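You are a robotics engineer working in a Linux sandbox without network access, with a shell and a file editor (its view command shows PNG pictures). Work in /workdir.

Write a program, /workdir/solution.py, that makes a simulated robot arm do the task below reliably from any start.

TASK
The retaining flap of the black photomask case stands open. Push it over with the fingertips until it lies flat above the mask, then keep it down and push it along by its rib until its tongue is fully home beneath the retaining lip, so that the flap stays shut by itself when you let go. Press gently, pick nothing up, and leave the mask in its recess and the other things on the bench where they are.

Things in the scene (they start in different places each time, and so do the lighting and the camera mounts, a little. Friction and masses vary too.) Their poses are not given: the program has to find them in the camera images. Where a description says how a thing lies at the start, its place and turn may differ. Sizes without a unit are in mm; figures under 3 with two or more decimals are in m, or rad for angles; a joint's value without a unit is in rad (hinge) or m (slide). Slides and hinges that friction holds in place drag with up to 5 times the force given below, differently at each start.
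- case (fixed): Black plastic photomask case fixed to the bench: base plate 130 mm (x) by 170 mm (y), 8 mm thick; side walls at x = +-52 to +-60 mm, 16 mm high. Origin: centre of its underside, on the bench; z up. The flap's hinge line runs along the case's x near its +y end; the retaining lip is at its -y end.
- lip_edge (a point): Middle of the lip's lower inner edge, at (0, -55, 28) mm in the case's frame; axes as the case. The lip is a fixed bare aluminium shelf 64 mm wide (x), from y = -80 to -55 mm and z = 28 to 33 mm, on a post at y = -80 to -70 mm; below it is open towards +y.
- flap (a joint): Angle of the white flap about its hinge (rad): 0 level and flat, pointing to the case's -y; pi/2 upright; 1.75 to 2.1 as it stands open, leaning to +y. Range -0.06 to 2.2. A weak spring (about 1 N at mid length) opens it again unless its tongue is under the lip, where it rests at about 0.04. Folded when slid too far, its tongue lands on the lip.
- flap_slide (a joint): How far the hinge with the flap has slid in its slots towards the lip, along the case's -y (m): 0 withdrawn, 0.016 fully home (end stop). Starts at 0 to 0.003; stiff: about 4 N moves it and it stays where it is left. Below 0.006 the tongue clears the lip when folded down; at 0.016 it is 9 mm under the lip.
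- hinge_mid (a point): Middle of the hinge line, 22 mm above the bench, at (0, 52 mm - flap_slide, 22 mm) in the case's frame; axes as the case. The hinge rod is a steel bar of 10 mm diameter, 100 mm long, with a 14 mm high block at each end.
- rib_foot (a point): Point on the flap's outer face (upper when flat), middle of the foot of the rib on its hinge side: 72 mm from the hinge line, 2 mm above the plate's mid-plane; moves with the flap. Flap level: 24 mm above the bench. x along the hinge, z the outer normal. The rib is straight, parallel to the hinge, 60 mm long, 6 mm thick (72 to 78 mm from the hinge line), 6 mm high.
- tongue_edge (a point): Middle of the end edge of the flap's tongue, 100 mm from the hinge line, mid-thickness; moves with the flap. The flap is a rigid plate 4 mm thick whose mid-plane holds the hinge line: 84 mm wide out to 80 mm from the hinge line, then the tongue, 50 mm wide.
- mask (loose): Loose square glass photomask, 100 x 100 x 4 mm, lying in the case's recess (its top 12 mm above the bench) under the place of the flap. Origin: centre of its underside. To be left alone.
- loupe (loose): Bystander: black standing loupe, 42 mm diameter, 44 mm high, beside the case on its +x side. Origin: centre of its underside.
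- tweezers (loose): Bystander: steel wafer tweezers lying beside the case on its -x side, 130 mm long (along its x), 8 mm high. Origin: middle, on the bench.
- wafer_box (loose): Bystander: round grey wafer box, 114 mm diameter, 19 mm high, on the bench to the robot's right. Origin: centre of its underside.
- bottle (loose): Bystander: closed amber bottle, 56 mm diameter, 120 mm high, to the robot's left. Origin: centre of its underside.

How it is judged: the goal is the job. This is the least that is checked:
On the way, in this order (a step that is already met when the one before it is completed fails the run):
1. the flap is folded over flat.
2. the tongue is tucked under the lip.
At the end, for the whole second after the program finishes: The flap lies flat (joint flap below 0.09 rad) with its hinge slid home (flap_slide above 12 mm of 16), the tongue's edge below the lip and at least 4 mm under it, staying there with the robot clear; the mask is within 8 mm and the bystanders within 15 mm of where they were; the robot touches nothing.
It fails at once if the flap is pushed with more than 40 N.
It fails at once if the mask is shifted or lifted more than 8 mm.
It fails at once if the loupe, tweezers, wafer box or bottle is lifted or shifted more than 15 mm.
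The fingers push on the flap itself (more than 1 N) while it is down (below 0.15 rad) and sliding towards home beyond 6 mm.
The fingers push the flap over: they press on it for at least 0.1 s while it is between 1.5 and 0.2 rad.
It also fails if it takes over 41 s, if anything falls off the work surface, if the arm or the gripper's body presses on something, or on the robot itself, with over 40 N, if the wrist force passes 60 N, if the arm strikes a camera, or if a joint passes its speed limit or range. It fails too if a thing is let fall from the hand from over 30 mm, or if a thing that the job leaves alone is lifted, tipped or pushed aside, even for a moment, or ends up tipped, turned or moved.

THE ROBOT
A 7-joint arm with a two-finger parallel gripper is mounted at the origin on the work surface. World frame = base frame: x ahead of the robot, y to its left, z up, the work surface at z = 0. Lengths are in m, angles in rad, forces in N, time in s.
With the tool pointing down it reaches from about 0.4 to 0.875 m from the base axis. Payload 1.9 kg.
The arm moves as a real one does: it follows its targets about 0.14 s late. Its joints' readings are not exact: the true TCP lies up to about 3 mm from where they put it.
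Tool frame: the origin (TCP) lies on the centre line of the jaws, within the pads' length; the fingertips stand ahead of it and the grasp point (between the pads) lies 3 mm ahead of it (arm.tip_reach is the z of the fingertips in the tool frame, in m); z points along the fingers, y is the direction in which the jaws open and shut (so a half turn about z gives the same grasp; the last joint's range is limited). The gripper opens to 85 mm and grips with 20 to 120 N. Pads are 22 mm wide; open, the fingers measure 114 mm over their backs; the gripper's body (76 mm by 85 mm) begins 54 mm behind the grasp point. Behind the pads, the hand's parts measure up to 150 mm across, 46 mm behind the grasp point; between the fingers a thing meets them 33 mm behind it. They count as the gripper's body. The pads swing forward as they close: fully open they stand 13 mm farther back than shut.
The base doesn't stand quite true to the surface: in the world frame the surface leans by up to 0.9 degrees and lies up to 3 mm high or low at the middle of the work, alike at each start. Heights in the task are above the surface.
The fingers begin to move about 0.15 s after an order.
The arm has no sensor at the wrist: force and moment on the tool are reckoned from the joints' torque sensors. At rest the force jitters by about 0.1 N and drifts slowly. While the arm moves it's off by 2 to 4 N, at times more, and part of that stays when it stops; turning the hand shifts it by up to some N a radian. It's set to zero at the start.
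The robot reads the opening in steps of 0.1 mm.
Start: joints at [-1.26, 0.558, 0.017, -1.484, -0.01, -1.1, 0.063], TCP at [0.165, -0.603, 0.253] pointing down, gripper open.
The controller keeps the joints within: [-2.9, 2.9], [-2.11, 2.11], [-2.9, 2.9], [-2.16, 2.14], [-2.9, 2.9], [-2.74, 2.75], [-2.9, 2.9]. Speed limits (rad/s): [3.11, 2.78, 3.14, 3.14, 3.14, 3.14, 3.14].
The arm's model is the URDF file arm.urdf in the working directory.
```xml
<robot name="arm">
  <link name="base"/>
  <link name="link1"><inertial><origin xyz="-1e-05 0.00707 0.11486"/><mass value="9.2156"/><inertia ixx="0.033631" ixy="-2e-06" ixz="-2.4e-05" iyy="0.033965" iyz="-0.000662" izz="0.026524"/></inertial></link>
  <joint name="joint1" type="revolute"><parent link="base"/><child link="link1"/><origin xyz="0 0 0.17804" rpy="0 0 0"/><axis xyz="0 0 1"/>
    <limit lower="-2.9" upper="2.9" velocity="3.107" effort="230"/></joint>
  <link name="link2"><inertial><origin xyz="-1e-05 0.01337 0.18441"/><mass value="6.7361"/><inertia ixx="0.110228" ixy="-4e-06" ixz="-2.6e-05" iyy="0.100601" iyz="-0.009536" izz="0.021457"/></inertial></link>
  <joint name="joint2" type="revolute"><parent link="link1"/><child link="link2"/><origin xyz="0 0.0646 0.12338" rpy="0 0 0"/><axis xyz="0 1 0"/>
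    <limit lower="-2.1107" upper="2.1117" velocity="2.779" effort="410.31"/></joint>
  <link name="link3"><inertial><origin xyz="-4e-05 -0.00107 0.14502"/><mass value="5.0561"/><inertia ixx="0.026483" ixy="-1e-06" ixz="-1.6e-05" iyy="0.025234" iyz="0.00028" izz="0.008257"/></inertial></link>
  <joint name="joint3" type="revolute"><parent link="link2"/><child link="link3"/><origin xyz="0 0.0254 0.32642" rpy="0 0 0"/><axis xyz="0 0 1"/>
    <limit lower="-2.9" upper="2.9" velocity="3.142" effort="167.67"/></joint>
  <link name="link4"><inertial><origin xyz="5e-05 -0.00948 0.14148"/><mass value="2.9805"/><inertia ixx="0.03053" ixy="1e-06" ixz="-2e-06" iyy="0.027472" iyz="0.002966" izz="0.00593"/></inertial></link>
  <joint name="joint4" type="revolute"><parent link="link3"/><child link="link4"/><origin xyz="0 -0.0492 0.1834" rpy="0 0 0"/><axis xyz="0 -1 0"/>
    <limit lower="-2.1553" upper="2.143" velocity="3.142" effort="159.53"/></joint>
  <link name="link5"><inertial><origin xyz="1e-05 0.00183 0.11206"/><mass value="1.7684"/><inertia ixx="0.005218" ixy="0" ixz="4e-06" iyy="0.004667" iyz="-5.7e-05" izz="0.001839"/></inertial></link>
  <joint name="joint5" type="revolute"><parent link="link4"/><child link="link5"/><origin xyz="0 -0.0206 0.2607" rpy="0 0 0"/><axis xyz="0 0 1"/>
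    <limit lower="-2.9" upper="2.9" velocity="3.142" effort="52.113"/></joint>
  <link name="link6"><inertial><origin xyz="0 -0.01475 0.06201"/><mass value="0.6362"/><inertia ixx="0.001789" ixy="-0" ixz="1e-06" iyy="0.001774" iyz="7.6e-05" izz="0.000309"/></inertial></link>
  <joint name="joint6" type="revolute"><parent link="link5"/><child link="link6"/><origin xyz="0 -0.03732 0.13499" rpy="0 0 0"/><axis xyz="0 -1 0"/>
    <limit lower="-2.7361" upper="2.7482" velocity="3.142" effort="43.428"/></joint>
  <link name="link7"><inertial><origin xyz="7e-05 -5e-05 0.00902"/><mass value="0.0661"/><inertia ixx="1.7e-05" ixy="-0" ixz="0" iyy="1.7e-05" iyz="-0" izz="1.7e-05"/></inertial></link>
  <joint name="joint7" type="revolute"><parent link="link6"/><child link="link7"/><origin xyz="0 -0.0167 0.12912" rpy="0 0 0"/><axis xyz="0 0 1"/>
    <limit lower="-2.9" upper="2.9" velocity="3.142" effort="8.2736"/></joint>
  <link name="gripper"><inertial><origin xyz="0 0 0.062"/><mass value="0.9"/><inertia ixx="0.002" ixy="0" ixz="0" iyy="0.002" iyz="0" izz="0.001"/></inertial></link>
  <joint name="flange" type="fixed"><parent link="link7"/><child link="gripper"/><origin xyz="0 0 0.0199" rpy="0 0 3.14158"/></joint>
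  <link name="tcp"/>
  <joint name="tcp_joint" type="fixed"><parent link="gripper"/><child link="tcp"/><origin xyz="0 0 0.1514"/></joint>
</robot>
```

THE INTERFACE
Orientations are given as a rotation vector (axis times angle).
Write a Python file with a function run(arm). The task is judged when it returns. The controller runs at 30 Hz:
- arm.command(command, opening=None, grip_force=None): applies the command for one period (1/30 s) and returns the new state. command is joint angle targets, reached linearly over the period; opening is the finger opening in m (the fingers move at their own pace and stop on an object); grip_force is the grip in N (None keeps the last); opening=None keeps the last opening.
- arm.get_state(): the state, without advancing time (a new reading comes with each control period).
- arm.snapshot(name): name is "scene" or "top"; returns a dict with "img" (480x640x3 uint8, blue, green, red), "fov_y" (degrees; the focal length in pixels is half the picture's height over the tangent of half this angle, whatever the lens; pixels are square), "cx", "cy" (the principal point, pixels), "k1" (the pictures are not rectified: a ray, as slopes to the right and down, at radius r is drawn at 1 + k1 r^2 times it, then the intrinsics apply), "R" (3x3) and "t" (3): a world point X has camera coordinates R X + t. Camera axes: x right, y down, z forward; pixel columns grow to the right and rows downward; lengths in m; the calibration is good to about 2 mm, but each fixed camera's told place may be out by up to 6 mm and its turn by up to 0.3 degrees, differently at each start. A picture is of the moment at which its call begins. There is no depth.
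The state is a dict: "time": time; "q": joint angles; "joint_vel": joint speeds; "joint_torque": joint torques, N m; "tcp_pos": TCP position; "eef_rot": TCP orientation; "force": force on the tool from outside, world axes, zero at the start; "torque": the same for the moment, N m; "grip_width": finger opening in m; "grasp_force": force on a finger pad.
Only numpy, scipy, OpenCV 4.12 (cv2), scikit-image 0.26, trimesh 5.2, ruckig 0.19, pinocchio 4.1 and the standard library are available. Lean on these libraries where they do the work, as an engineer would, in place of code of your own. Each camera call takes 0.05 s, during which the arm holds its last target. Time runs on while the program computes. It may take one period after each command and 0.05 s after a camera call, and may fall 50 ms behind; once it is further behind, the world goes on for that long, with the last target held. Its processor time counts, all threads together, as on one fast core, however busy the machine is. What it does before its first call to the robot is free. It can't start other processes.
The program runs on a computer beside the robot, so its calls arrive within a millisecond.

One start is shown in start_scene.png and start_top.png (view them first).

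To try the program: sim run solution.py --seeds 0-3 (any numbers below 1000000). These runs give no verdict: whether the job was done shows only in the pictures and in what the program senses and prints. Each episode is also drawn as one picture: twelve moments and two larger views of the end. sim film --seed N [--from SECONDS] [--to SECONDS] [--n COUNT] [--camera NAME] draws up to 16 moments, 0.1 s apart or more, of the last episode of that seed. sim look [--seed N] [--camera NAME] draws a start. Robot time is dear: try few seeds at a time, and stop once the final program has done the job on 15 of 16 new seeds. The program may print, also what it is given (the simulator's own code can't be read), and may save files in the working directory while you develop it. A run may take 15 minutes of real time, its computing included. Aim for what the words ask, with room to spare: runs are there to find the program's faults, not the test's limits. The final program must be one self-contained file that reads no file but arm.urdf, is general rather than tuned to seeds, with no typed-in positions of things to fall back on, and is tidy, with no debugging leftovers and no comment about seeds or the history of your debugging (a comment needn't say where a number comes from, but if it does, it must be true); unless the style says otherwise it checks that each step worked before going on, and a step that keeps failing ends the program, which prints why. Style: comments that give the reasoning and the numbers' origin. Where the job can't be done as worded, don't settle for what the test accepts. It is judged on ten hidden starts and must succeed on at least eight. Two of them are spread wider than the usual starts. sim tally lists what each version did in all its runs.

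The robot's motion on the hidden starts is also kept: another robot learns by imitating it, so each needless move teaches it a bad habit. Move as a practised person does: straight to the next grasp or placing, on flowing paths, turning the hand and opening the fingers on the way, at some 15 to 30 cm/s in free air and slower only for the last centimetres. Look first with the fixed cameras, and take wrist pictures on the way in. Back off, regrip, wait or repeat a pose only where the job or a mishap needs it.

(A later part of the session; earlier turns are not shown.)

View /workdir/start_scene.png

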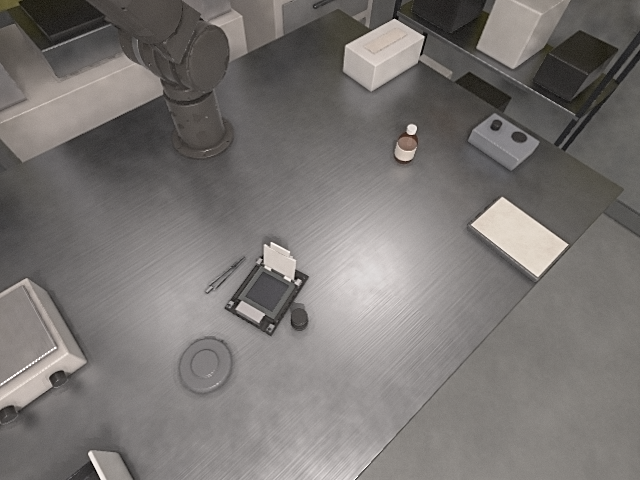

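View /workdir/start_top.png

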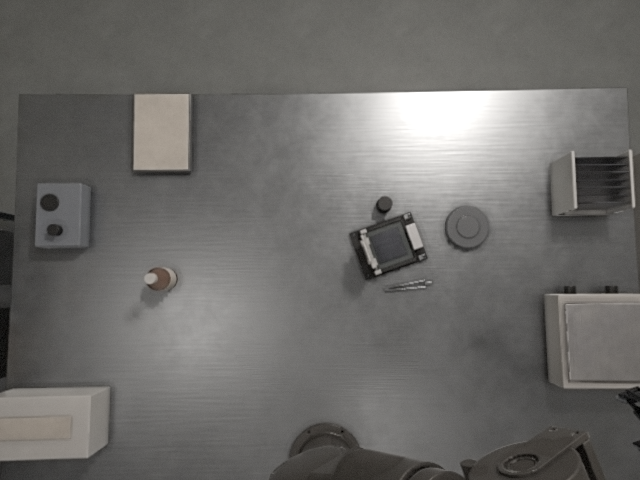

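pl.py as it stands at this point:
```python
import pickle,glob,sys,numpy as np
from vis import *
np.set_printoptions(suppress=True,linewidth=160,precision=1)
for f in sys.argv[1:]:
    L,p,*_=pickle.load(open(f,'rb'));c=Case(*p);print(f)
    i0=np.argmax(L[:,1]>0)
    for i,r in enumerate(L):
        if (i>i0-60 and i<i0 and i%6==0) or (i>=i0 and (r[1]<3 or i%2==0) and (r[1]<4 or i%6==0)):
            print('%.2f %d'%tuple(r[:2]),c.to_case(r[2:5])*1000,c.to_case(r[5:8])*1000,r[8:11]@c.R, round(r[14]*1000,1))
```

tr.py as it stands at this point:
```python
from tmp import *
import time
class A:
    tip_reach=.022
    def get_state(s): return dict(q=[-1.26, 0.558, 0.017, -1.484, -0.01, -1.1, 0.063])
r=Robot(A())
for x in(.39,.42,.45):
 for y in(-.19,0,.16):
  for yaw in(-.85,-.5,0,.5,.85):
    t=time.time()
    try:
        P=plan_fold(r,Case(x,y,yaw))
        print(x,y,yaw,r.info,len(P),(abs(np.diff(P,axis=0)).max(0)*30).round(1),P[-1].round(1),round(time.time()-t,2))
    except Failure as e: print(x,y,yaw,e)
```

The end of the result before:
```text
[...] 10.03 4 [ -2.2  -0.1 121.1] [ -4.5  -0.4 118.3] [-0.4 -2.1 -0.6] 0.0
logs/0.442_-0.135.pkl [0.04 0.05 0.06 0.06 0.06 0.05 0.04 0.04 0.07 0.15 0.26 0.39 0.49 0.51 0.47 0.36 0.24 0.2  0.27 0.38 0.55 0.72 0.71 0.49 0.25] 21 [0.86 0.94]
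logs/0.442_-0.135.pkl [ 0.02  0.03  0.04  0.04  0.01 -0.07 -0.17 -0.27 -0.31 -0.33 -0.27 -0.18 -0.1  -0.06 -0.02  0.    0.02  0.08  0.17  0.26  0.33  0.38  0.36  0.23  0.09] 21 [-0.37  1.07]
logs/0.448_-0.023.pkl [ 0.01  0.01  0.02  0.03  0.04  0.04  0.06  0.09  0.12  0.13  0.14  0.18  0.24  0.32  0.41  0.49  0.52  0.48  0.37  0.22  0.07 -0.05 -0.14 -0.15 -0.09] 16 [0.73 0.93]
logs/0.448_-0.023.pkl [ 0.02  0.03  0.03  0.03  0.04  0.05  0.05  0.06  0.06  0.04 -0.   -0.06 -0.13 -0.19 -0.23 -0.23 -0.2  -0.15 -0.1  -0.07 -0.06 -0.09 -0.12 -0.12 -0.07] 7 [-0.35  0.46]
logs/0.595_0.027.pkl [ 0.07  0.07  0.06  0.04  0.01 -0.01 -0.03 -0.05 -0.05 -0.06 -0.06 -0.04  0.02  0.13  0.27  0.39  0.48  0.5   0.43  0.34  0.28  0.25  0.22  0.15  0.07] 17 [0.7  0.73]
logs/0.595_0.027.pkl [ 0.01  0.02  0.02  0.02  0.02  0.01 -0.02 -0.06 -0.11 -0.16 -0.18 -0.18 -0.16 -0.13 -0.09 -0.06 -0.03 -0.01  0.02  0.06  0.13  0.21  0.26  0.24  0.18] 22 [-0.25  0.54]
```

```bash
cd /workdir; cat > solution.py <<'E'
"""Shut the retaining flap of the photomask case.

Both fixed cameras locate the case. The shut fingertips then make one stroke: over the open flap,
down behind it, round the hinge until it lies flat, and along it, pushing the rib to the end stop.
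Cameras, arm and bench are each good to a few mm only, and the tongue has just 4 mm of headroom
under the lip, so the flap's height and the end stop are found by touch. A last picture checks it.

Units: m, rad, N, s. Places are in the case's frame unless they are called world.
"""
import itertools

import cv2
import numpy as np
import pinocchio as pin
from scipy.interpolate import BPoly, interp1d
from scipy.ndimage import gaussian_filter1d, map_coordinates
from scipy.optimize import minimize
from scipy.spatial.transform import Rotation, Slerp

# ---- From the task's description.
DT = 1 / 30
PAD_HALF = 0.011                                   # half a pad's width
PLATE_X, PLATE_Y, PLATE_Z = 0.065, 0.085, 0.008    # half width, half length, thickness
MASK_HALF = 0.050
LIP_X, LIP_Y0, LIP_Y1, LIP_TOP = 0.032, -0.080, -0.055, 0.033
HINGE_Y, HINGE_Z = 0.052, 0.022
FLAP_X, FLAP_R, TONGUE_X = 0.042, 0.080, 0.025     # half width, length to the shoulders, half tongue
RIB_R = 0.072
LEVEL = 0.024                                      # the flap's outer face when it lies level
SHUT_ANGLE = 0.04
SLIDE_HOME = 0.016
HOME_Y = HINGE_Y - SLIDE_HOME - RIB_R              # the rib's foot when the flap is home

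# ---- The stroke.
# The tongue reaches 122 mm high at most; the leaning fingertips hang 8 mm below their leading edge.
OVER_Z = 0.150
# The fingertips meet the standing flap 48 mm from the hinge and end 56 mm from it. That is 16 mm
# short of the rib, more than cameras and arm should err: catching the rib on the way down would
# slide the hinge early and land the tongue on the lip.
SWEEP_R, PRESS_R = 0.048, 0.056
# Centre of the half circle down behind the flap; it clears the tongue by 17 mm even at 2.2 rad.
TURN_Y = 0.090
# Leaning back keeps the standing flap on the pads, clear of the knuckles. Leaning a little forward
# at the end makes the leading edge the lowest, so that it meets the rib's full height.
LEAN_BACK, LEAN_END = np.radians(20), np.radians(-4)
# At its lower stop (-0.06 rad) the flap is 3.4 mm below level under the fingertips, and its tongue
# passes the lip up to 2.9 mm above level at the rib. Riding 2.5 mm above the stop suits both.
RIDE = 0.0025
ACCEL = 0.6

# ---- Touch. "Measured" means in trial runs with this arm.
CREEP = 0.007         # the lower stop measured about 20 N/mm: this speed adds some 5 N a period
TOUCH_FORCE = 4.5     # the reading measured within about 1 N of its trend while creeping
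STOP_RISE = 6.0       # this much above the sliding drag, and standing still, is the end stop
PUSH_LIMIT = 27.0     # beats the worst drag (5 x 4 N) plus the reading's error; 40 N is too much
BUMP_FORCE = 20.0     # in free air the reading measured up to 9 N
# Joints that reverse measured stuck for several mm of command, above all under load. Adding twice
# the error to the command cuts that to a third.
STIFFEN = 2.0

SLIDE_SEEN_HOME = 0.014   # the picture gives the slide to about 1 mm
ATTEMPTS = 3


class Failure(Exception):
    """A step did not work; the message says why."""


class Case:
    """The case's pose on the bench. The bench's lean (under 0.9 degrees) is left to touch."""

    def __init__(self, x, y, yaw):
        self.pose = np.array([x, y, yaw])
        self.origin = np.array([x, y, 0.0])
        c, s = np.cos(yaw), np.sin(yaw)
        self.R = np.array([[c, -s, 0], [s, c, 0], [0, 0, 1]])

    def to_world(self, p):
        return np.asarray(p) @ self.R.T + self.origin

    def to_case(self, p):
        return (np.asarray(p) - self.origin) @ self.R


# ------------------------------------------------------------------------------------------ seeing

class View:
    """One picture, as log brightness so that contrast depends little on the lighting."""

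    def __init__(self, shot):
        self.shot = shot
        self.focal = shot["img"].shape[0] / 2 / np.tan(np.radians(shot["fov_y"]) / 2)
        self.eye = -shot["R"].T @ shot["t"]
        grey = np.log(shot["img"].astype(np.float32) + 10).mean(axis=2)   # + 10 tames noise in black
        self.grey = cv2.GaussianBlur(grey, (0, 0), 0.6)

    def project(self, world):
        s = self.shot
        cam = world @ s["R"].T + s["t"]
        ray = cam[..., :2] / cam[..., 2:]
        ray = ray * (1 + s["k1"] * (ray ** 2).sum(-1, keepdims=True))
        return self.focal * ray + [s["cx"], s["cy"]]

    def step_across(self, edges):
        """For world segments (..., 2, 3): the brightness a pixel to the right of each less that
        a pixel to its left (seen from above), at ten places along it."""
        a, b = np.moveaxis(self.project(edges), -2, 0)[..., None, :]
        right = (b - a)[..., ::-1] * [-1, 1] / np.linalg.norm(b - a, axis=-1, keepdims=True)
        at = a + np.linspace(0, 1, 10)[:, None] * (b - a)
        px = np.stack([at + right, at - right])
        value = map_coordinates(self.grey, [px[..., 1], px[..., 0]], order=1, mode="nearest")
        return value[0] - value[1]


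def search_case(view):
    """Rough pose: correlate a plan of the bench before the robot with a sketch of the case,
    at every turn."""
    def band_pass(picture):      # drops glare and soft shadows
        return cv2.GaussianBlur(picture, (0, 0), 0.8) - cv2.GaussianBlur(picture, (0, 0), 5)

    cell, half = 0.004, 30
    xs, ys = np.arange(0.15, 1.0, cell), np.arange(-0.6, 0.6, cell)
    grid = np.stack([*np.meshgrid(xs, ys), np.full((len(ys), len(xs)), LIP_TOP / 2)], -1)
    plan = band_pass(cv2.remap(view.grey, view.project(grid).astype(np.float32), None,
                               cv2.INTER_LINEAR, borderMode=cv2.BORDER_REPLICATE))
    u, v = np.meshgrid(*[np.arange(-half, half + 1) * cell] * 2)
    found = []
    for yaw in np.radians(np.arange(-180, 180, 6)):
        x, y = abs(np.cos(yaw) * u + np.sin(yaw) * v), np.cos(yaw) * v - np.sin(yaw) * u
        sketch = np.zeros_like(u, np.float32)                        # 0 is the bench's grey
        sketch[(x < PLATE_X) & (abs(y) < PLATE_Y)] = -1
        sketch[(x < MASK_HALF) & (abs(y) < MASK_HALF)] = -0.6
        sketch[(x < LIP_X) & (y > LIP_Y0) & (y < LIP_Y1)] = 0.5
        sketch[(x < FLAP_X) & (y > HINGE_Y)] = 0                     # the open flap is often shaded
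        match = cv2.matchTemplate(plan, band_pass(sketch), cv2.TM_CCOEFF_NORMED)
        _, score, _, (i, j) = cv2.minMaxLoc(match)
        found.append((score, xs[i + half], ys[j + half], yaw))
    return Case(*max(found)[1:])


def case_contrast(view, case):
    """How well the outlines of the dark plate and the bright lip fit: 0 not at all, 1 perfectly."""
    eye = case.to_case(view.eye)
    X, Y, L, H = PLATE_X, PLATE_Y, LIP_X, LIP_TOP
    # The plate's outline is its lower edge on the sides that face the camera, else its upper edge.
    zr, zl, zf, zb = np.where([eye[0] > X, eye[0] < -X, eye[1] < -Y, eye[1] > Y], 0, PLATE_Z)
    # Each edge is darker on its left. Lip and flap hide the middles of the plate's ends.
    edges = [[(X, -Y, zr), (X, 0, zr)], [(X, 0, zr), (X, Y, zr)],
             [(-X, Y, zl), (-X, 0, zl)], [(-X, 0, zl), (-X, -Y, zl)],
             [(-X, -Y, zf), (-L, -Y, zf)], [(L, -Y, zf), (X, -Y, zf)],
             [(X, Y, zb), (FLAP_X, Y, zb)], [(-FLAP_X, Y, zb), (-X, Y, zb)],
             [(L, LIP_Y0, H), (-L, LIP_Y0, H)], [(-L, LIP_Y1, H), (L, LIP_Y1, H)],
             [(-L, LIP_Y0, H), (-L, LIP_Y1, H)], [(L, LIP_Y1, H), (L, LIP_Y0, H)]]
    return np.tanh(view.step_across(case.to_world(edges)) / 0.6).mean()   # tanh: no glint dominates


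def fit_case(view, guess, spread):
    """The pose that fits this one view best, within about `spread` of the guess; None if poor."""
    def cost(pose):
        return -case_contrast(view, Case(*pose))

    offsets = np.arange(-spread, spread + 1e-6, 0.003)               # about a pixel apart
    start = min((guess.pose + [dx, dy, 0] for dx in offsets for dy in offsets), key=cost)
    simplex = start + np.vstack([np.zeros(3), np.diag([0.002, 0.002, 0.04])])
    fit = minimize(cost, start, method="Nelder-Mead",
                   options=dict(initial_simplex=simplex, xatol=2e-4, fatol=1e-3))
    return Case(*fit.x) if -fit.fun > 0.35 else None                 # true fits measured over 0.5


def locate_case(arm):
    """The case's pose, and its pose as the scene camera alone has it (for later pictures)."""
    for _ in range(ATTEMPTS):
        top, scene = View(arm.snapshot("top")), View(arm.snapshot("scene"))
        by_top = fit_case(top, search_case(top), 0.006)
        # Each camera may be out by 6 mm and 0.3 degrees (6 mm more at this range), so they may
        # differ by 24 mm; their errors are independent, so the mean is the better guess.
        by_scene = by_top and fit_case(scene, by_top, 0.024)
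        if by_scene:
            return Case(*(by_top.pose + by_scene.pose) / 2), by_scene
    raise Failure("the case was not found in both cameras")


def seen_slide(view, case):
    """How far the shut flap has slid, from its shoulders; None if it isn't lying shut."""
    def step(edges, slide):      # edges as (x, distance from the hinge), the flap on their right
        x, r = np.moveaxis(np.array(edges), -1, 0)
        points = np.stack([x, HINGE_Y - slide - r, HINGE_Z + r * SHUT_ANGLE], -1)
        return view.step_across(case.to_world(points)).mean(axis=-1)

    # Both long sides of the white flap stand out against the dark mask: measured 0.7 or more.
    near = FLAP_R / 4
    if step([[(FLAP_X, near), (FLAP_X, FLAP_R)], [(-FLAP_X, FLAP_R), (-FLAP_X, near)]], SLIDE_HOME).min() < 0.25:
        return None
    outer, inner = FLAP_X - 0.002, TONGUE_X + 0.002                  # keep off the corners
    shoulders = [[(outer, FLAP_R), (inner, FLAP_R)], [(-inner, FLAP_R), (-outer, FLAP_R)]]
    return max(np.arange(0.006, SLIDE_HOME + 0.002, 0.0005), key=lambda s: step(shoulders, s).mean())


# ------------------------------------------------------------------------------------------ moving

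class Robot:
    """The arm, steered in the case's frame by the leading edge of its shut fingertips."""

    def __init__(self, arm):
        self.arm = arm
        self.model = pin.buildModelFromUrdf("arm.urdf")
        self.data = self.model.createData()
        self.frame = self.model.getFrameId("tcp")
        self.edge = np.array([PAD_HALF, 0, arm.tip_reach])
        self.state = arm.get_state()
        self.q = np.array(self.state["q"])       # the last target
        self.case = None

    def pose(self, q):
        """The edge's place and the hand's world orientation."""
        pin.framesForwardKinematics(self.model, self.data, np.asarray(q))
        tcp = self.data.oMf[self.frame]
        return self.case.to_case(tcp.act(self.edge)), tcp.rotation.copy()

    @property
    def place(self):
        return self.pose(self.state["q"])[0]

    @property
    def force(self):
        return np.asarray(self.state["force"]) @ self.case.R

    def solve(self, q, place, R, margin):
        """The joints nearest q for this pose; None if within `margin` of a limit or full stretch."""
        goal = self.case.to_world(place) - R @ self.edge
        for _ in range(30):
            J = pin.computeFrameJacobian(self.model, self.data, q, self.frame, pin.LOCAL_WORLD_ALIGNED)
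            tcp = pin.updateFramePlacement(self.model, self.data, self.frame)
            error = np.r_[goal - tcp.translation, pin.log3(R @ tcp.rotation.T)]
            if np.linalg.norm(error) < 1e-5:
                room = min((q - self.model.lowerPositionLimit).min(),
                           (self.model.upperPositionLimit - q).min(),
                           (-0.5 - q[3]) / 4)    # a nearly straight elbow swings fast
                return q if room > margin else None
            step = J.T @ np.linalg.solve(J @ J.T + 1e-6 * np.eye(6), error)
            q = q + step * min(1, 0.3 / abs(step).max())
        return None

    def send(self, q):
        self.q = q
        self.state = self.arm.command(q, opening=0.0, grip_force=40)

    def steer(self, place, R, stiffen=0.0):
        """One period towards `place`; `stiffen` (per axis) feeds the present error back."""
        q = self.solve(self.q, place + stiffen * (place - self.place), R, 0.005)
        if q is None:
            raise Failure("the hand ran out of reach")
        self.send(q)


def smoothstep(u):
    u = np.clip(u, 0, 1)
    return u * u * (3 - 2 * u)


def bezier(controls, count=200):
    return BPoly(np.array(controls, float)[:, None], [0, 1])(np.linspace(0, 1, count))


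def pace(path, limit):
    """Time a dense path from rest to rest under its speed limits.
    Returns, per period, the fractional index into the path and the place."""
    ds = np.linalg.norm(np.diff(path, axis=0), axis=1)
    v = np.array(np.broadcast_to(limit, len(path)))
    v[[0, -1]] = 0
    for i in range(len(ds)):
        v[i + 1] = min(v[i + 1], np.sqrt(v[i] ** 2 + 2 * ACCEL * ds[i]))
    for i in reversed(range(len(ds))):
        v[i] = min(v[i], np.sqrt(v[i + 1] ** 2 + 2 * ACCEL * ds[i]))
    t, s = np.r_[0, np.cumsum(2 * ds / (v[1:] + v[:-1]))], np.r_[0, np.cumsum(ds)]
    travel = np.interp(np.arange(-DT, t[-1] + 3 * DT, DT), t, s)
    index = np.arange(len(path))
    at = np.interp(gaussian_filter1d(travel, 1.5, mode="nearest"), s, index)   # softens the jerk
    return at, interp1d(index, path, axis=0)(at)


def landing_speed(z):
    """Slow to a creep 7 mm above where the flap's lower stop should be: the heights of arm and
    bench are each uncertain by 3 mm."""
    return np.interp(z - LEVEL, [0.004, 0.022], [CREEP, 0.09])


def hand(case, lean, roll):
    """World orientation with the jaws along the hinge, so that the stroke loads the fingers
    sideways, where they are rigid. Lean tips the wrist to the case's +y, roll to its +x."""
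    upright = np.array([[0, -1, 0], [-1, 0, 0], [0, 0, -1.0]])
    return case.R @ Rotation.from_euler("XY", np.stack([-lean, roll], -1)).as_matrix() @ upright


def attitudes(robot, leans, max_roll, places, margin):
    """(lean, roll) pairs that reach all the places, those nearest (leans[0], 0) first. Close to
    the base or far out the elbow runs out of range; rolling the hand shifts the wrist to help."""
    choices = itertools.product(leans, np.radians(np.arange(-max_roll, max_roll + 1, 3)))
    for lean, roll in sorted(choices, key=lambda c: np.hypot(2 * (c[0] - leans[0]), c[1])):
        R = hand(robot.case, lean, roll)
        if all(robot.solve(robot.q, p, R, margin) is not None for p in places):
            yield np.array([lean, roll])


def swing(case, start, end):
    """A path that arrives heading along the case's +y. It is drawn in polar coordinates about the
    base, so that it doesn't cut in closer than the arm can fold."""
    handle = end - [0, min(0.06, np.linalg.norm(end - start) / 2), 0]
    x, y, z = case.to_world([start, handle, end]).T
    first, handle, last = np.c_[np.arctan2(y, x), np.hypot(x, y), z]
    bearing, reach, z = bezier([first, (first + handle) / 2, handle, last], 400).T
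    return case.to_case(np.c_[reach * np.cos(bearing), reach * np.sin(bearing), z])


def plan_fold(robot):
    """Joint targets, one per period, from here to behind the flap and round until it is down."""
    low = HINGE_Z + SWEEP_R
    radius, a = (OVER_Z - low) / 2, np.linspace(0, np.pi, 61)
    hook = np.c_[0 * a, TURN_Y + radius * np.sin(a), low + radius * (1 + np.cos(a))]
    sweep = np.linspace(hook[-1], [0, HINGE_Y, low], 20)[1:]
    a = np.linspace(np.pi / 2, 0, 90)[1:]
    arc = np.c_[0 * a, HINGE_Y - PRESS_R * np.cos(a), HINGE_Z + SWEEP_R * np.sin(a)]
    press = np.linspace(arc[-1], arc[-1] - [0, 0, 0.012], 13)[1:]    # cut short by the touch
    start, R_start = robot.pose(robot.q)
    approach = swing(robot.case, start, hook[0])[:-1]
    stroke = np.vstack([hook, sweep, arc, press])
    path = np.vstack([approach, stroke])
    at, places = pace(path, np.r_[np.full(len(approach), 0.30), np.full(len(hook), 0.16),
                                  np.full(len(sweep), 0.10), landing_speed(np.r_[arc, press][:, 2])])

    # The hand turns on the way in, and comes upright as the flap goes down. Low down it may roll
    # only so far that its knuckles stay above the 44 mm loupe.
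    turned = smoothstep(np.linspace(0, 1, len(approach)))[:, None]
    righted = smoothstep((HINGE_Y + 0.01 - stroke[:, 1]) / (0.01 + 0.9 * PRESS_R))[:, None]
    pushing = [press[-1], [0, HOME_Y - 0.015, LEVEL]]
    for end in itertools.islice(attitudes(robot, [LEAN_END], 27, pushing, 0.08), 1):
        for back in attitudes(robot, LEAN_BACK * np.linspace(1, 0, 6), 45, [*hook[::15], sweep[-1]], 0.05):
            R_stroke = hand(robot.case, *(back + righted * (end - back)).T)
            turn = Rotation.from_matrix(R_stroke[0] @ R_start.T).as_rotvec()
            R_approach = Rotation.from_rotvec(turned * turn).as_matrix() @ R_start
            turns = Slerp(np.arange(len(path)), Rotation.from_matrix(np.r_[R_approach, R_stroke]))(at)
            joints = [robot.q]
            for place, R in zip(places, turns.as_matrix()):
                joints.append(robot.solve(joints[-1], place, R, 0.02))
                if joints[-1] is None:
                    break
            else:
                return joints[1:]
    raise Failure("the case is out of the arm's reach")


def plan_descent(robot):
    """Joint targets from above the case down onto a flap that is already shut."""
    start, R = robot.pose(robot.q)
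    y = HINGE_Y - PRESS_R - SLIDE_HOME / 2
    path = bezier([start, [0, y, start[2] - 0.03], [0, y, LEVEL + 0.03], [0, y, LEVEL - 0.014]])
    joints = [robot.q]
    for place in pace(path, landing_speed(path[:, 2]))[1]:
        joints.append(robot.solve(joints[-1], place, R, 0.005))
        if joints[-1] is None:
            raise Failure("the flap is out of the arm's reach")
    return joints[1:]


def press_down(robot, joints):
    """Follow the targets until the flap meets its lower stop.
    Returns the force reading from just before, as the zero for the push."""
    readings = [robot.force]
    for q in joints:
        robot.send(q)
        readings.append(robot.force)
        # The reading drifts with the joints' friction, so a touch is a rise over its recent level.
        zero = np.median(readings[-12:][:9], axis=0)
        if robot.place[2] < LEVEL + 0.008 and robot.force[2] - zero[2] > TOUCH_FORCE:
            return zero
        if np.linalg.norm(robot.force - readings[0]) > BUMP_FORCE:
            raise Failure("the hand met something before the flap was down")
    raise Failure("the flap's lower stop was not felt")


def push_home(robot, zero, firmly):
    """Ease off the lower stop and push along the flap, by its rib, until the end stop is felt."""
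    goal, R = robot.place + [0, 0, RIDE], robot.pose(robot.q)[1]
    ys, drags = [goal[1]], [0.0]
    while goal[1] > HOME_Y - 0.025:              # 15 mm for errors of place, 10 for the arm's give
        goal[1] -= DT * min(0.004 * len(ys), np.interp(goal[1] - HOME_Y, [0, 0.012], [0.014, 0.028]))
        # Height is held stiffly. Along the push the arm stays soft, so the force builds gently.
        robot.steer(goal, R, np.array([STIFFEN, 0, STIFFEN]))
        ys.append(robot.place[1])
        load = robot.force[1] - zero[1]
        stalled = len(ys) > 3 and ys[-4] - ys[-1] < 0.0006           # under 6 mm/s
        if not stalled:
            drags.append(load)
        # A stiff slide stalls the hand too, on first meeting the rib, 13 mm or more before home.
        # So a light stall counts only near home; anywhere else it takes the full push.
        near_home = ys[-1] < HOME_Y + 0.005 and not firmly
        if load > PUSH_LIMIT or (stalled and near_home and load > np.median(drags[-10:]) + STOP_RISE):
            return
    raise Failure("the slide's end stop was not felt")


def let_go(robot):
    """Leave the rib and rise out of the scene camera's way. The hand rises from the first, since
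    pads that went back while pressing would drag the flap out again."""
    start, R = robot.place, robot.pose(robot.q)[1]
    end = np.array([0, start[1] + 0.04, max(OVER_Z, start[2])])
    places = pace(bezier([start, start + [0, 0.008, 0.010], end - [0, 0.01, 0.04], end]), 0.25)[1]
    for i, place in enumerate(places):
        robot.steer(place, R, STIFFEN * (1 - smoothstep(i * DT / 0.6)))
    for _ in range(4):                           # the arm follows 0.14 s late
        robot.send(robot.q)


def shut_flap(arm):
    robot = Robot(arm)
    robot.case, case_in_scene = locate_case(arm)
    slide = None
    for attempt in range(ATTEMPTS):
        joints = plan_fold(robot) if slide is None else plan_descent(robot)
        try:
            push_home(robot, press_down(robot, joints), firmly=attempt > 0)
        finally:
            let_go(robot)
        slide = seen_slide(View(arm.snapshot("scene")), case_in_scene)
        if slide is None:
            print("The flap did not stay shut.")
        else:
            print(f"The flap stays shut; its slide is seen at {slide * 1000:.1f} mm (16 is home).")
            if slide >= SLIDE_SEEN_HOME:
                return
    raise Failure(f"the flap is not home after {ATTEMPTS} attempts")


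def run(arm):
    cv2.setNumThreads(1)
    try:
        shut_flap(arm)
    except Failure as failure:
        print(f"Stopped: {failure}.")
E
cat > dev_tail.py <<'E'

_run=run
def run(arm):
    import pickle
    L=[];shots=[];info={}
    class P:
        tip_reach=arm.tip_reach
        def get_state(s): return arm.get_state()
        def snapshot(s,n):
            x=arm.snapshot(n);shots.append(x);return x
        def command(s,*a,**k): return arm.command(*a,**k)
    G=globals();tag=[0]
    for i,n in enumerate(('press_down','push_home','let_go')):
        def w(*a,f=G[n],i=i,**k):
            tag[0]=i;return f(*a,**k)
        G[n]=w
    send=Robot.send
    def s2(r,q):
        send(r,q);info['case']=r.case.pose;L.append(np.r_[r.state['time'],tag[0],r.pose(q)[0]*1e3,r.place*1e3,r.force,r.state['q']])
    Robot.send=s2
    _run(P())
    A=np.array(L);f='logs/%.3f_%.3f.pkl'%tuple(info['case'][:2])
    pickle.dump((A,info['case'],shots),open(f,'wb'))
    i=np.argmax(A[:,1]==1);j=np.argmax(A[:,1]==2);z=np.median(A[i-12:i-3,8:11],0)
    print(f,info['case'].round(3),'touch z %.1f peak fz %.1f; ride %.1f..%.1f; end y %.1f peak fy %.1f; release min fy %.1f'%(A[i-1,7],(A[i-1:j,10]-z[2]).max(),(A[i+12:j,7]-A[i-1,7]).min(),(A[i+12:j,7]-A[i-1,7]).max(),A[j-1,6],(A[i:j+4,9]-z[1]).max(),(A[j:j+15,9]-z[1]).min()))
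E
cat > pl.py <<'E'
import pickle,sys,numpy as np
np.set_printoptions(suppress=True,linewidth=160,precision=1)
for f in sys.argv[1:]:
    L,p,_=pickle.load(open(f,'rb'));print(f)
    i0=np.argmax(L[:,1]>0);j=np.argmax(L[:,1]>1)
    for i,r in enumerate(L):
        if i>i0-6 and (i<i0+10 or j-8<i<j+10 or i%3==0): print('%.2f %d'%tuple(r[:2]),r[2:5],r[5:8],r[8:11])
E
mv logs logs0; mkdir logs; cat solution.py dev_tail.py > dev.py; sim run dev.py --seeds 2-4; python3 pl.py logs/*
```

```text
seed 2: ran (10.66 s, 0.07 s of it while the program computed)
  peaks (forces smoothed over 0.04 s; joint_speed as a share of its limit): {'wrist_N': 15.79, 'joint_speed': 0.4}
  printed:
    The flap stays shut; its slide is seen at 18.0 mm (16 is home).
    logs/0.442_-0.135.pkl [ 0.442 -0.135 -0.495] touch z 22.5 peak fz 10.4; ride 1.9..2.8; end y -39.7 peak fy 18.1; release min fy -0.4
seed 3: ran (10.79 s, 0.07 s of it while the program computed)
  peaks (forces smoothed over 0.04 s; joint_speed as a share of its limit): {'wrist_N': 22.56, 'joint_speed': 0.44}
  printed:
    The flap stays shut; its slide is seen at 16.0 mm (16 is home).
    logs/0.448_-0.023.pkl [ 0.448 -0.023  0.1  ] touch z 21.6 peak fz 10.8; ride 1.3..3.1; end y -33.7 peak fy 22.9; release min fy -1.2
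seed 4: ran (11.58 s, 0.1 s of it while the program computed)
  peaks (forces smoothed over 0.04 s; joint_speed as a share of its limit): {'wrist_N': 20.27, 'joint_speed': 0.28}
  printed:
    The flap stays shut; its slide is seen at 16.5 mm (16 is home).
    logs/0.595_0.027.pkl [ 0.595  0.027 -0.507] touch z 21.2 peak fz 8.8; ride 0.8..4.1; end y -35.7 peak fy 19.3; release min fy -3.1
seed 2 drawn, picture: /workdir/pics/film_19_2.png
seed 3 drawn, picture: /workdir/pics/film_19_3.png
seed 4 drawn, picture: /workdir/pics/film_19_4.png
3 run
logs/0.442_-0.135.pkl
5.97 0 [-0.  -4.  22.4] [ 0.1 -3.9 23.4] [-0.2 -2.2  4.5]
6.01 0 [-0.  -4.  22.2] [ 0.1 -3.9 23.1] [-0.1 -1.6  4.3]
6.04 0 [-0. -4. 22.] [ 0.1 -3.9 22.9] [-0.  -1.5  3.9]
6.08 0 [-0.  -4.  21.7] [ 0.1 -3.9 22.7] [-0.3 -1.3  6.1]
6.11 0 [-0.  -4.  21.5] [ 0.1 -3.9 22.5] [-0.6 -0.7 10. ]
6.14 1 [ 0.1 -4.  30. ] [ 0.1 -3.9 22.4] [-0.8 -0.7 14. ]
6.17 1 [ 0.1 -4.3 30.3] [ 0.1 -3.9 22.3] [-0.7 -0.4 15. ]
6.21 1 [ 0.1 -4.7 30.4] [ 0.1 -3.9 22.4] [-0.3 -0.9 11.2]
6.24 1 [ 0.1 -5.2 30.1] [-0.2 -3.9 23. ] [ 2.4 -0.8  1.6]
6.28 1 [ 0.8 -5.9 29. ] [-0.9 -3.9 23.9] [ 2.6 -2.2  0.2]
6.31 1 [ 2.1 -6.7 27.2] [-1.3 -3.9 24.9] [ 3.7 -2.5 -0.1]
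6.34 1 [ 3.  -7.6 25.3] [-1.4 -4.1 25.6] [ 2.4 -1.3 -0.1]
6.38 1 [ 3.1 -8.6 23.8] [-1.3 -4.6 25.9] [ 1.4 -1.1 -0. ]
6.41 1 [ 2.9 -9.5 23.3] [-1.1 -5.5 25.8] [ 0.7  0.2 -0. ]
6.44 1 [  2.7 -10.4  23.4] [-0.9 -6.5 25.8] [ 0.3 -0.3  1.2]
6.51 1 [  2.1 -12.3  24. ] [-0.9 -8.9 25.1] [-0.7 -1.9  0.7]
6.61 1 [  1.1 -15.1  26. ] [ -0.  -12.1  24.5] [-1.9 -0.   0.1]
6.71 1 [ -0.3 -17.9  26. ] [  0.5 -14.4  24.5] [ 0.2  0.4 -0.3]
6.81 1 [ -1.9 -20.7  26.2] [  1.4 -16.2  24.5] [1.7 0.7 0.5]
6.91 1 [ -0.2 -23.5  25.7] [ -0.5 -19.2  24.8] [ 0.1  0.4 -0.7]
7.01 1 [  2.3 -26.2  24.4] [ -0.6 -22.5  25.3] [ 0.  -0.7  2.1]
7.11 1 [  0.7 -28.7  24.4] [  0.1 -25.5  25.3] [-1.  -0.9  0.7]
7.21 1 [ -0.2 -30.8  24.6] [  0.4 -27.   25.2] [-5.6  5.8  1.3]
7.31 1 [ -0.7 -32.8  24.8] [  0.6 -28.6  25.1] [-7.1  5.5  0.9]
7.41 1 [ -0.2 -34.5  25.2] [  0.3 -30.5  24.8] [-2.7  7.5  0.8]
7.51 1 [ -0.2 -36.   25.5] [  0.4 -32.3  24.7] [-4.5  6.6 -0.5]
7.61 1 [ -0.7 -37.4  25.6] [  0.6 -33.8  24.7] [-5.5  5.9  0.3]
7.71 1 [ -0.1 -38.8  25.8] [  0.2 -35.3  24.7] [-0.6  5.9 -1.9]
7.81 1 [ -0.4 -40.2  25.2] [  0.5 -36.8  25. ] [-4.8  6.4 -2. ]
7.88 1 [ -0.7 -41.1  25.1] [  0.6 -37.7  24.9] [-5.3  6.1 -1.1]
7.91 1 [ -0.9 -41.6  25.1] [  0.5 -38.2  24.9] [-3.7  5.6 -1.2]
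7.94 1 [ -0.6 -42.1  25.2] [  0.2 -38.7  24.8] [-1.   5.5 -0. ]
7.97 1 [ -0.1 -42.5  25.4] [  0.1 -39.1  24.8] [0.3 5.6 0.1]
8.01 1 [  0.1 -43.   25.5] [  0.2 -39.6  24.7] [0.6 8.3 0.3]
8.04 1 [  0.  -43.5  25.5] [  0.2 -39.7  24.7] [-0.4 14.1 -0.4]
8.07 1 [ -0.1 -43.9  25.6] [  0.3 -39.7  24.7] [-1.4 14.1  0.4]
8.11 2 [  0.3 -39.5  24.9] [  0.3 -39.7  24.6] [-1.6 15.1  0.3]
8.14 2 [  0.2 -39.   25.6] [  0.3 -39.7  24.6] [-2.2 15.3  0.2]
8.18 2 [  0.1 -38.   27.1] [  0.3 -39.7  24.6] [-2.2 13.3  0.1]
8.21 2 [  0.1 -36.4  29.7] [  0.3 -39.7  24.6] [-2.1 13.   0.1]
8.24 2 [  0.1 -34.3  33.5] [  0.3 -39.5  24.7] [-2.6  5.8 -0.4]
8.28 2 [  0.1 -32.1  38.5] [  0.4 -39.1  25.2] [ 0.3 -3.   0.3]
8.31 2 [ -0.  -30.2  43.7] [ -0.1 -38.1  26.4] [ 1.4 -2.5 -2.5]
8.34 2 [  0.7 -28.8  48.9] [ -1.5 -36.5  28.5] [ 1.1 -2.9 -1.8]
8.38 2 [  2.3 -27.9  53.6] [ -3.3 -34.7  31.7] [ 0.7 -2.3 -1.6]
8.41 2 [  3.8 -26.9  57.9] [ -4.8 -33.   35.8] [ 1.  -1.3 -2.2]
8.51 2 [  2.2 -21.9  71.5] [ -2.2 -28.5  50.9] [-0.1 -2.  -1.5]
8.61 2 [  0.2 -16.5  88.9] [ -1.2 -23.9  65.2] [ 1.3 -2.6 -0.4]
8.71 2 [  0.1 -11.  108.1] [ -3.5 -18.9  80.9] [-0.3 -3.  -3.6]
8.81 2 [  0.   -5.7 127. ] [ -4.  -13.4  99.4] [ 1.9 -2.9 -0.5]
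8.91 2 [  0.   -2.2 140.1] [ -3.5  -8.  118.5] [ 1.8 -3.  -2.4]
9.01 2 [ -0.   -0.3 147.5] [ -3.   -3.8 134. ] [-0.1 -2.8 -0.3]
9.11 2 [ -0.    0.3 149.8] [ -2.2  -1.3 143.9] [-0.9 -1.1 -0.7]
9.21 2 [ -0.    0.3 150. ] [ -1.2  -0.4 148.1] [ 0.1 -4.  -1.9]
9.31 2 [ -0.    0.3 150. ] [ -1.   -0.1 149. ] [ 0.3 -3.5 -2.4]
logs/0.448_-0.023.pkl
6.51 0 [-0.  -4.  21.7] [ 0.3 -3.1 22.5] [ 0.3 -1.2  2.2]
6.54 0 [-0.  -4.  21.5] [ 0.3 -3.1 22.3] [ 0.2 -1.   2.4]
6.58 0 [-0.  -4.  21.2] [ 0.3 -3.1 22. ] [ 0.3 -0.8  2.5]
6.61 0 [-0. -4. 21.] [ 0.3 -3.  21.8] [ 0.5 -1.3  4.8]
6.64 0 [-0.  -4.  20.8] [ 0.3 -3.  21.6] [ 0.1 -1.9  8.2]
6.67 1 [ 0.3 -3.2 29.1] [ 0.4 -3.  21.5] [-0.2 -2.7 11.9]
6.71 1 [ 0.3 -3.4 29.4] [ 0.3 -3.  21.4] [-0.3 -2.7 12.6]
6.74 1 [ 0.3 -3.8 29.5] [ 0.4 -3.  21.5] [-0.7 -2.4  9.5]
6.78 1 [ 0.2 -4.4 29.3] [ 0.  -3.  22.2] [ 0.7 -0.2  1.4]
6.81 1 [ 0.9 -5.  28. ] [-0.6 -3.2 23.2] [-0.6 -0.2 -0.7]
6.84 1 [ 2.1 -5.8 26. ] [-1.  -3.3 24.2] [-1.6  0.5 -1.6]
6.88 1 [ 3.  -6.8 23.9] [-1.2 -3.6 25. ] [-0.7 -0.  -1.4]
6.91 1 [ 3.4 -7.7 22.4] [-1.3 -3.9 25.2] [-0.6  0.7 -1.4]
6.94 1 [ 3.5 -8.6 22. ] [-1.4 -4.3 25.1] [-1.3  0.5 -1.2]
6.97 1 [ 3.7 -9.6 22.1] [-1.6 -4.8 24.8] [-0.6  0.4 -0.5]
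7.01 1 [  4.2 -10.5  22.7] [-2.1 -5.3 24.2] [-0.9  0.  -0.1]
7.11 1 [  3.8 -13.3  26.3] [-0.1 -8.  22.9] [-2.5 -1.7 -1.3]
7.21 1 [ -1.9 -16.1  25.4] [  1.1 -11.8  23.5] [ 0.8  0.9 -1.4]
7.31 1 [ -1.2 -18.9  24.6] [  1.1 -15.4  24.2] [-1.5  0.3 -3.4]
7.41 1 [ -1.1 -21.7  23.3] [  0.9 -18.4  24.5] [-0.7  7.1 -2.5]
7.51 1 [ -1.  -24.5  23.4] [  0.9 -20.5  24.5] [-0.2 10.1 -3.5]
7.61 1 [ -0.5 -27.1  23.4] [  0.7 -22.9  24.5] [ 3.2  9.7 -2. ]
7.71 1 [ -0.  -29.5  23.3] [  0.4 -25.8  24.5] [ 6.4 11.1 -1.7]
7.81 1 [  0.6 -31.6  23.3] [  0.1 -28.3  24.6] [ 8.6 10.7 -3.2]
7.91 1 [  1.  -33.4  23.2] [ -0.  -30.   24.5] [ 9.7 10.  -2.8]
8.01 1 [  0.5 -35.   23.1] [  0.4 -31.7  24.7] [ 4.7 11.1 -2.7]
8.04 1 [  0.1 -35.5  23. ] [  0.4 -32.3  24.7] [ 4.7 10.8 -1.9]
8.07 1 [  0.1 -36.   22.9] [  0.4 -32.9  24.7] [ 4.9 10.4 -2.4]
8.11 1 [  0.2 -36.5  22.9] [  0.3 -33.5  24.7] [ 5.3 10.  -1.9]
8.14 1 [  0.4 -37.   22.9] [  0.2 -33.8  24.7] [ 5.6 19.6 -3.3]
8.18 1 [  0.6 -37.4  23. ] [  0.3 -33.8  24.7] [ 5.5 19.7 -3.5]
8.21 1 [  0.4 -37.9  23. ] [  0.3 -33.7  24.6] [ 5.  18.7 -3.5]
8.24 2 [  0.3 -33.5  24.8] [  0.2 -33.8  24.4] [ 5.6 21.2 -3.6]
8.28 2 [  0.4 -32.9  25.7] [  0.2 -33.8  24.3] [ 6.  21.7 -3.7]
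8.31 2 [  0.4 -31.9  27.4] [  0.3 -33.8  24.4] [ 6.2 18.3 -3.2]
8.34 2 [  0.3 -30.5  29.8] [  0.  -33.7  24.4] [ 7.9 16.8 -3.4]
8.38 2 [  0.7 -28.4  33.7] [ -0.1 -33.7  24.5] [10.5 15.8 -4.3]
8.41 2 [  1.  -26.   38.6] [ -0.3 -33.6  25.1] [12.1 10.4 -4. ]
8.44 2 [  1.1 -23.6  43.8] [ -1.1 -33.2  26.4] [ 4.9  4.4 -4.4]
8.47 2 [  2.1 -21.4  48.7] [ -2.9 -32.8  28.8] [-0.1  0.6 -4.7]
8.51 2 [  4.  -19.3  53.2] [ -4.4 -32.1  32.1] [-0.7 -1.2 -5.5]
8.54 2 [  4.9 -17.5  57.4] [ -4.9 -31.1  36.2] [-0.7 -2.4 -4.6]
8.61 2 [  3.1 -15.   66.1] [ -2.4 -27.7  46.1] [ 0.2 -1.2 -3.9]
8.71 2 [  0.2 -11.7  82.8] [ -0.2 -21.8  60.5] [-0.6  0.  -2.4]
8.81 2 [  0.1  -6.9 101.2] [ -2.6 -17.5  76. ] [ 0.1 -1.6 -3.1]
8.91 2 [  0.   -1.3 121.2] [ -3.1 -13.4  94. ] [-1.8 -1.2 -2.7]
9.01 2 [  0.    2.7 136.3] [ -2.8  -8.3 113.4] [ 0.6 -2.1 -2.7]
9.11 2 [ -0.    5.2 145.7] [ -2.2  -3.9 130.5] [ 0.3 -1.6 -3.1]
9.21 2 [ -0.    6.1 149.5] [ -1.7  -0.5 142.2] [-1.9 -1.7 -2.7]
9.31 2 [ -0.    6.2 150. ] [ -0.9   2.5 147.9] [-0.8 -0.5 -2.8]
9.41 2 [ -0.    6.2 150. ] [ -0.8   4.3 149.1] [-1.  -2.  -4.5]
logs/0.595_0.027.pkl
7.03 0 [-0.  -4.  21.1] [-0. -4. 22.] [1.6 3.5 3.2]
7.07 0 [-0.  -4.  20.9] [-0.  -4.  21.8] [1.7 3.7 3.5]
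7.10 0 [-0.  -4.  20.6] [-0.  -4.  21.5] [1.6 3.6 3.7]
7.13 0 [-0.  -4.  20.4] [-0.  -4.  21.3] [1.6 3.8 6.6]
7.17 0 [-0.  -4.  20.2] [ 0.  -4.  21.2] [1.2 4.2 9.4]
7.20 1 [ 0.  -4.1 28.7] [ 0.  -4.  21.1] [ 1.   4.1 11.7]
7.23 1 [-0.  -4.4 28.9] [ 0. -4. 21.] [ 0.9  4.4 12.2]
7.27 1 [-0.  -4.8 28.9] [ 0.  -4.  21.1] [ 0.9  4.2 11.6]
7.30 1 [-0.  -5.3 28.9] [-0.  -4.  21.4] [2.7 5.1 5. ]
7.33 1 [ 0.1 -6.  28.2] [-0.4 -4.1 22. ] [2.6 4.6 1.2]
7.37 1 [ 0.8 -6.8 27.1] [-0.7 -4.2 22.8] [2.2 5.  1.1]
7.40 1 [ 1.4 -7.7 25.5] [-0.7 -4.3 23.5] [0.3 5.3 0.4]
7.43 1 [ 1.5 -8.6 24. ] [-0.4 -4.6 24.1] [-0.3  4.7  0.2]
7.47 1 [ 0.9 -9.6 22.8] [ 0.1 -5.2 24.4] [ 0.1  4.2 -0.6]
7.50 1 [ -0.1 -10.5  22.3] [ 0.3 -6.2 24.2] [-1.2  4.8 -0.4]
7.53 1 [ -0.6 -11.4  22.6] [ 0.1 -7.6 23.9] [0.4 5.6 0. ]
7.63 1 [  1.4 -14.2  25.6] [ -1.  -11.4  22.2] [ 0.4  4.8 -0.5]
7.73 1 [  1.9 -17.   26.6] [ -0.1 -14.2  22.9] [-0.6  5.3 -1.4]
7.83 1 [ -3.2 -19.8  21.6] [  1.5 -16.5  25.2] [ 2.2  6.9 -0.6]
7.93 1 [ -0.1 -22.6  22. ] [ -1.  -19.4  23.5] [-0.1  7.3  1.5]
8.03 1 [  2.3 -25.4  25.5] [ -1.  -20.2  22.7] [-2.  19.4  0. ]
8.13 1 [  1.1 -27.9  25.6] [ -0.5 -21.9  23.1] [-7.  18.1 -2. ]
8.23 1 [  0.3 -30.2  22.9] [ -0.4 -23.8  24.3] [-7.1 19.8 -1.3]
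8.33 1 [  1.8 -32.2  23. ] [ -0.7 -26.4  23.7] [-5.8 18.7  0.1]
8.43 1 [  1.2 -34.   24.2] [ -0.6 -29.   23.3] [-6.3 18.9 -0. ]
8.53 1 [  1.5 -35.5  24.9] [ -0.7 -31.1  23.2] [-3.9 17.9 -1.7]
8.63 1 [  1.3 -37.   23.6] [ -0.6 -32.7  23.9] [-4.1 16.  -1.2]
8.73 1 [  1.1 -38.4  23.3] [ -0.6 -34.3  23.6] [-4.7 15.7 -0.9]
8.80 1 [  1.3 -39.3  24.2] [ -0.6 -35.1  23.3] [-4.5 15.7 -0. ]
8.83 1 [  1.3 -39.8  24.5] [ -0.7 -35.6  23.1] [-3.6 15.9 -0.9]
8.87 1 [  1.4 -40.2  24.8] [ -0.6 -35.7  23.1] [-4.1 18.  -0.8]
8.90 1 [  1.3 -40.7  24.9] [ -0.7 -35.7  23.2] [-3.1 17.5 -0.2]
8.93 1 [  1.4 -41.2  24.7] [ -0.7 -35.7  23.4] [-3.4 18.7 -0.9]
8.97 1 [  1.4 -41.6  24.2] [ -0.6 -35.7  23.7] [-3.5 20.9 -1.4]
9.00 1 [  1.3 -42.1  23.6] [ -0.6 -35.7  24. ] [-4.1 23.1 -1.8]
9.03 2 [ -0.6 -35.5  24.2] [ -0.6 -35.7  24.1] [-4.2 21.8 -1.8]
9.07 2 [ -0.7 -35.1  24.7] [ -0.6 -35.7  24. ] [-3.8 21.9 -1.4]
9.10 2 [ -0.6 -34.1  26.2] [ -0.6 -35.7  24. ] [-3.8 21.4 -1.1]
9.13 2 [ -0.6 -32.5  28.8] [ -0.7 -35.6  24. ] [-3.5 19.6 -1. ]
9.17 2 [ -0.5 -30.5  32.7] [ -0.9 -35.4  24. ] [-2.3 11.1  0.1]
9.20 2 [ -0.1 -28.4  37.8] [ -1.3 -35.1  24.3] [0.9 3.3 0.2]
9.23 2 [  0.4 -26.2  43.4] [ -2.7 -34.7  25.1] [2.1 3.4 0.8]
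9.27 2 [  2.2 -24.   49.1] [ -5.  -34.3  26.6] [ 0.9  0.7 -1.7]
9.30 2 [  4.6 -21.9  54.3] [ -6.7 -33.3  29.5] [-1.4  1.  -2.3]
9.33 2 [  5.6 -20.4  58.7] [ -6.7 -31.4  33.9] [-1.8  2.8 -1.1]
9.43 2 [  1.1 -17.8  71.1] [ -1.7 -24.3  49.9] [-0.3  3.   0.2]
9.53 2 [ -0.2 -12.6  88.3] [ -1.4 -20.6  64.3] [-0.6  3.1 -0.8]
9.63 2 [ -0.1  -7.1 107.5] [ -2.7 -15.8  81. ] [ 2.1  3.5 -1.3]
9.73 2 [ -0.   -1.9 126.5] [-3.2 -9.8 99.6] [-0.4  1.8 -3.5]
9.83 2 [ -0.    1.7 139.9] [ -2.9  -4.1 118.8] [ 0.5  3.8 -1.3]
9.93 2 [ -0.    3.6 147.4] [ -2.5   0.3 134.3] [-1.   3.3  0.2]
10.03 2 [ -0.    4.2 149.8] [ -1.5   2.8 144.4] [-2.1  3.2 -1.3]
10.13 2 [ -0.    4.3 150. ] [ -0.8   3.8 148.5] [-1.   2.7 -0.8]
10.23 2 [ -0.    4.3 150. ] [ -0.7   4.  149.2] [-1.4  3.4 -0.5]
```

```bash
cd /workdir; python3 - <<'E'
s=open('solution.py').read()
def rep(a,b):
    global s
    assert s.count(a)==1,a
    s=s.replace(a,b)
rep("PUSH_LIMIT = 27.0     # beats the worst drag (5 x 4 N) plus the reading's error; 40 N is too much",
    "PUSH_LIMIT = 29.0     # midway between the worst drag (5 x 4 N) and the 40 N the flap can take")
rep("""# Joints that reverse measured stuck for several mm of command, above all under load. Adding twice
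# the error to the command cuts that to a third.
STIFFEN = 2.0
""","""# A joint that reverses measured stuck for several mm of command, above all under load, so the
# error is added to the command: twice over to break loose, then once, since twice keeps hunting.
BREAK_GAIN, HOLD_GAIN = 2.0, 1.0
""")
rep('''    def steer(self, place, R, stiffen=0.0):
        """One period towards `place`; `stiffen` (per axis) feeds the present error back."""
        q = self.solve(self.q, place + stiffen * (place''','''    def steer(self, place, R, gain=0.0):
        """One period towards `place`; `gain` (per axis) feeds the present error back."""
        q = self.solve(self.q, place + gain * (place''')
rep("""        robot.steer(goal, R, np.array([STIFFEN, 0, STIFFEN]))
""","""        gain = np.interp(len(ys), [3, 6], [BREAK_GAIN, HOLD_GAIN])
        robot.steer(goal, R, np.array([HOLD_GAIN, 0, gain]))
""")
rep("""        if load > PUSH_LIMIT or (stalled and near_home and load > np.median(drags[-10:]) + STOP_RISE):
            return
""","""        if stalled and near_home and load > np.median(drags[-10:]) + STOP_RISE:
            return
        if np.linalg.norm(robot.force - zero) > PUSH_LIMIT:
            return
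""")
rep("end = np.array([0, start[1] + 0.04,","end = np.array([start[0], start[1] + 0.04,")
rep("STIFFEN * (1 - smoothstep(i * DT / 0.6))","BREAK_GAIN * (1 - smoothstep(i * DT / 0.4))")
rep("SLIDE_HOME + 0.002, 0.0005","SLIDE_HOME + 0.0011, 0.0005")
rep("""    at, places = pace(path, np.r_[np.full(len(approach), 0.30), np""","""    cruise = min(0.30, np.linalg.norm(hook[0] - start))              # a second at least, to turn in
    at, places = pace(path, np.r_[np.full(len(approach), cruise), np""")
rep('''def shut_flap(arm):''','''def draw_hinge_back(robot):
    """After a miss the hinge may have slid so far that the tongue would land on the lip. Push the
    open flap back by its inner face, just above the hinge, and rise again."""
    start, R = robot.pose(robot.q)
    z = HINGE_Z + 0.020                          # over the hinge rod, with room for errors of height
    # The flap gives way to 2.2 rad, 12 mm beyond the hinge at this height; 8 mm more covers errors.
    front, end = np.array([0, -0.005, z]), np.array([0, HINGE_Y + 0.020 - 2 * PAD_HALF, z])
    path = bezier([start, front + [0, -0.01, 0.04], front - [0, 0.01, 0], front, end])
    zero = robot.force
    for place in pace(path, np.interp(path[:, 2] - z, [0.005, 0.04], [0.025, 0.15]))[1]:
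        robot.steer(place, R)
        if np.linalg.norm(robot.force - zero) > PUSH_LIMIT:
            break
    here = robot.place
    for place in pace(bezier([here, front + [0, 0, 0.03], front + [0, 0, 0.06], start]), 0.2)[1]:
        robot.steer(place, R)


def shut_flap(arm):''')
rep("""        joints = plan_fold""","""        if attempt > 0 and slide is None:
            draw_hinge_back(robot)
        joints = plan_fold""")
open('solution.py','w').write(s)
E
cat > tr.py <<'E'
from solution import *
import time,pickle,glob
cv2.setNumThreads(1)
class A:
    tip_reach=.022
    def get_state(s): return dict(q=[-1.26, 0.558, 0.017, -1.484, -0.01, -1.1, 0.063])
    def snapshot(s,n): return s.d[n]
a=A()
for s in range(12):
    a.d=pickle.load(open(f'd/{s}.pkl','rb'))[0];t=time.time();c,cs=locate_case(a)
    print(s,c.pose.round(3),seen_slide(View(a.d['scene']),cs),round(time.time()-t,2))
for f in glob.glob('logs/*'):
    L,p,sh=pickle.load(open(f,'rb'));a.d=dict(top=sh[0],scene=sh[1]);print(f,seen_slide(View(sh[2]),locate_case(a)[1]))
for f in glob.glob('logs0/*'):
    L,p,pt,ps,st,en=pickle.load(open(f,'rb'));print(f,seen_slide(View(en['scene']),Case(*ps)))
r=Robot(a);rng=np.random.default_rng(0)
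for lo,hi in(((.43,-.15,-.62),(.68,.11,.62)),((.39,-.2,-.85),(.72,.16,.85))):
  bad=0;T=[];V=[]
  for i in range(300):
    p=rng.uniform(lo,hi);r.case=Case(*p);t=time.time()
    try:
        P=np.array(plan_fold(r));V.append(abs(np.diff(P,axis=0)).max()*30)
        R=r.pose(P[-1])[1];q=P[-1]
        for pl in([0,-.03,.03],[0,-.061,.022],[0.005,-.045,.02],[0,0,.15]):
            q=r.solve(q,np.array(pl),R,.005);assert q is not None,p
    except Failure as e: bad+=1;print(p.round(3),e)
    T.append(time.time()-t)
  print(bad,max(T),np.mean(T),max(V))
E
python3 tr.py
```

```text
0 [ 0.612 -0.073 -0.588] None 0.24
1 [ 0.501 -0.014  0.54 ] None 0.23
2 [ 0.442 -0.135 -0.495] None 0.23
3 [ 0.448 -0.023  0.103] None 0.2
4 [ 0.595  0.027 -0.507] None 0.22
5 [ 0.631 -0.081 -0.263] None 0.24
6 [ 0.647 -0.122 -0.151] None 0.23
7 [ 0.664  0.085 -0.324] None 0.24
8 [0.518 0.093 0.341] None 0.21
9 [0.603 0.061 0.33 ] None 0.27
10 [ 0.623 -0.095 -0.43 ] None 0.2
11 [ 0.588  0.076 -0.561] None 0.22
logs/0.442_-0.135.pkl 0.017000000000000008
logs/0.448_-0.023.pkl 0.016000000000000007
logs/0.595_0.027.pkl 0.016500000000000008
logs0/0.442_-0.135.pkl 0.013000000000000006
logs0/0.448_-0.023.pkl 0.016000000000000007
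logs0/0.595_0.027.pkl 0.016500000000000008
0 0.0648653507232666 0.03495073239008586 1.6399489751817622
0 0.15634751319885254 0.03943549950917562 1.886197774988052
```

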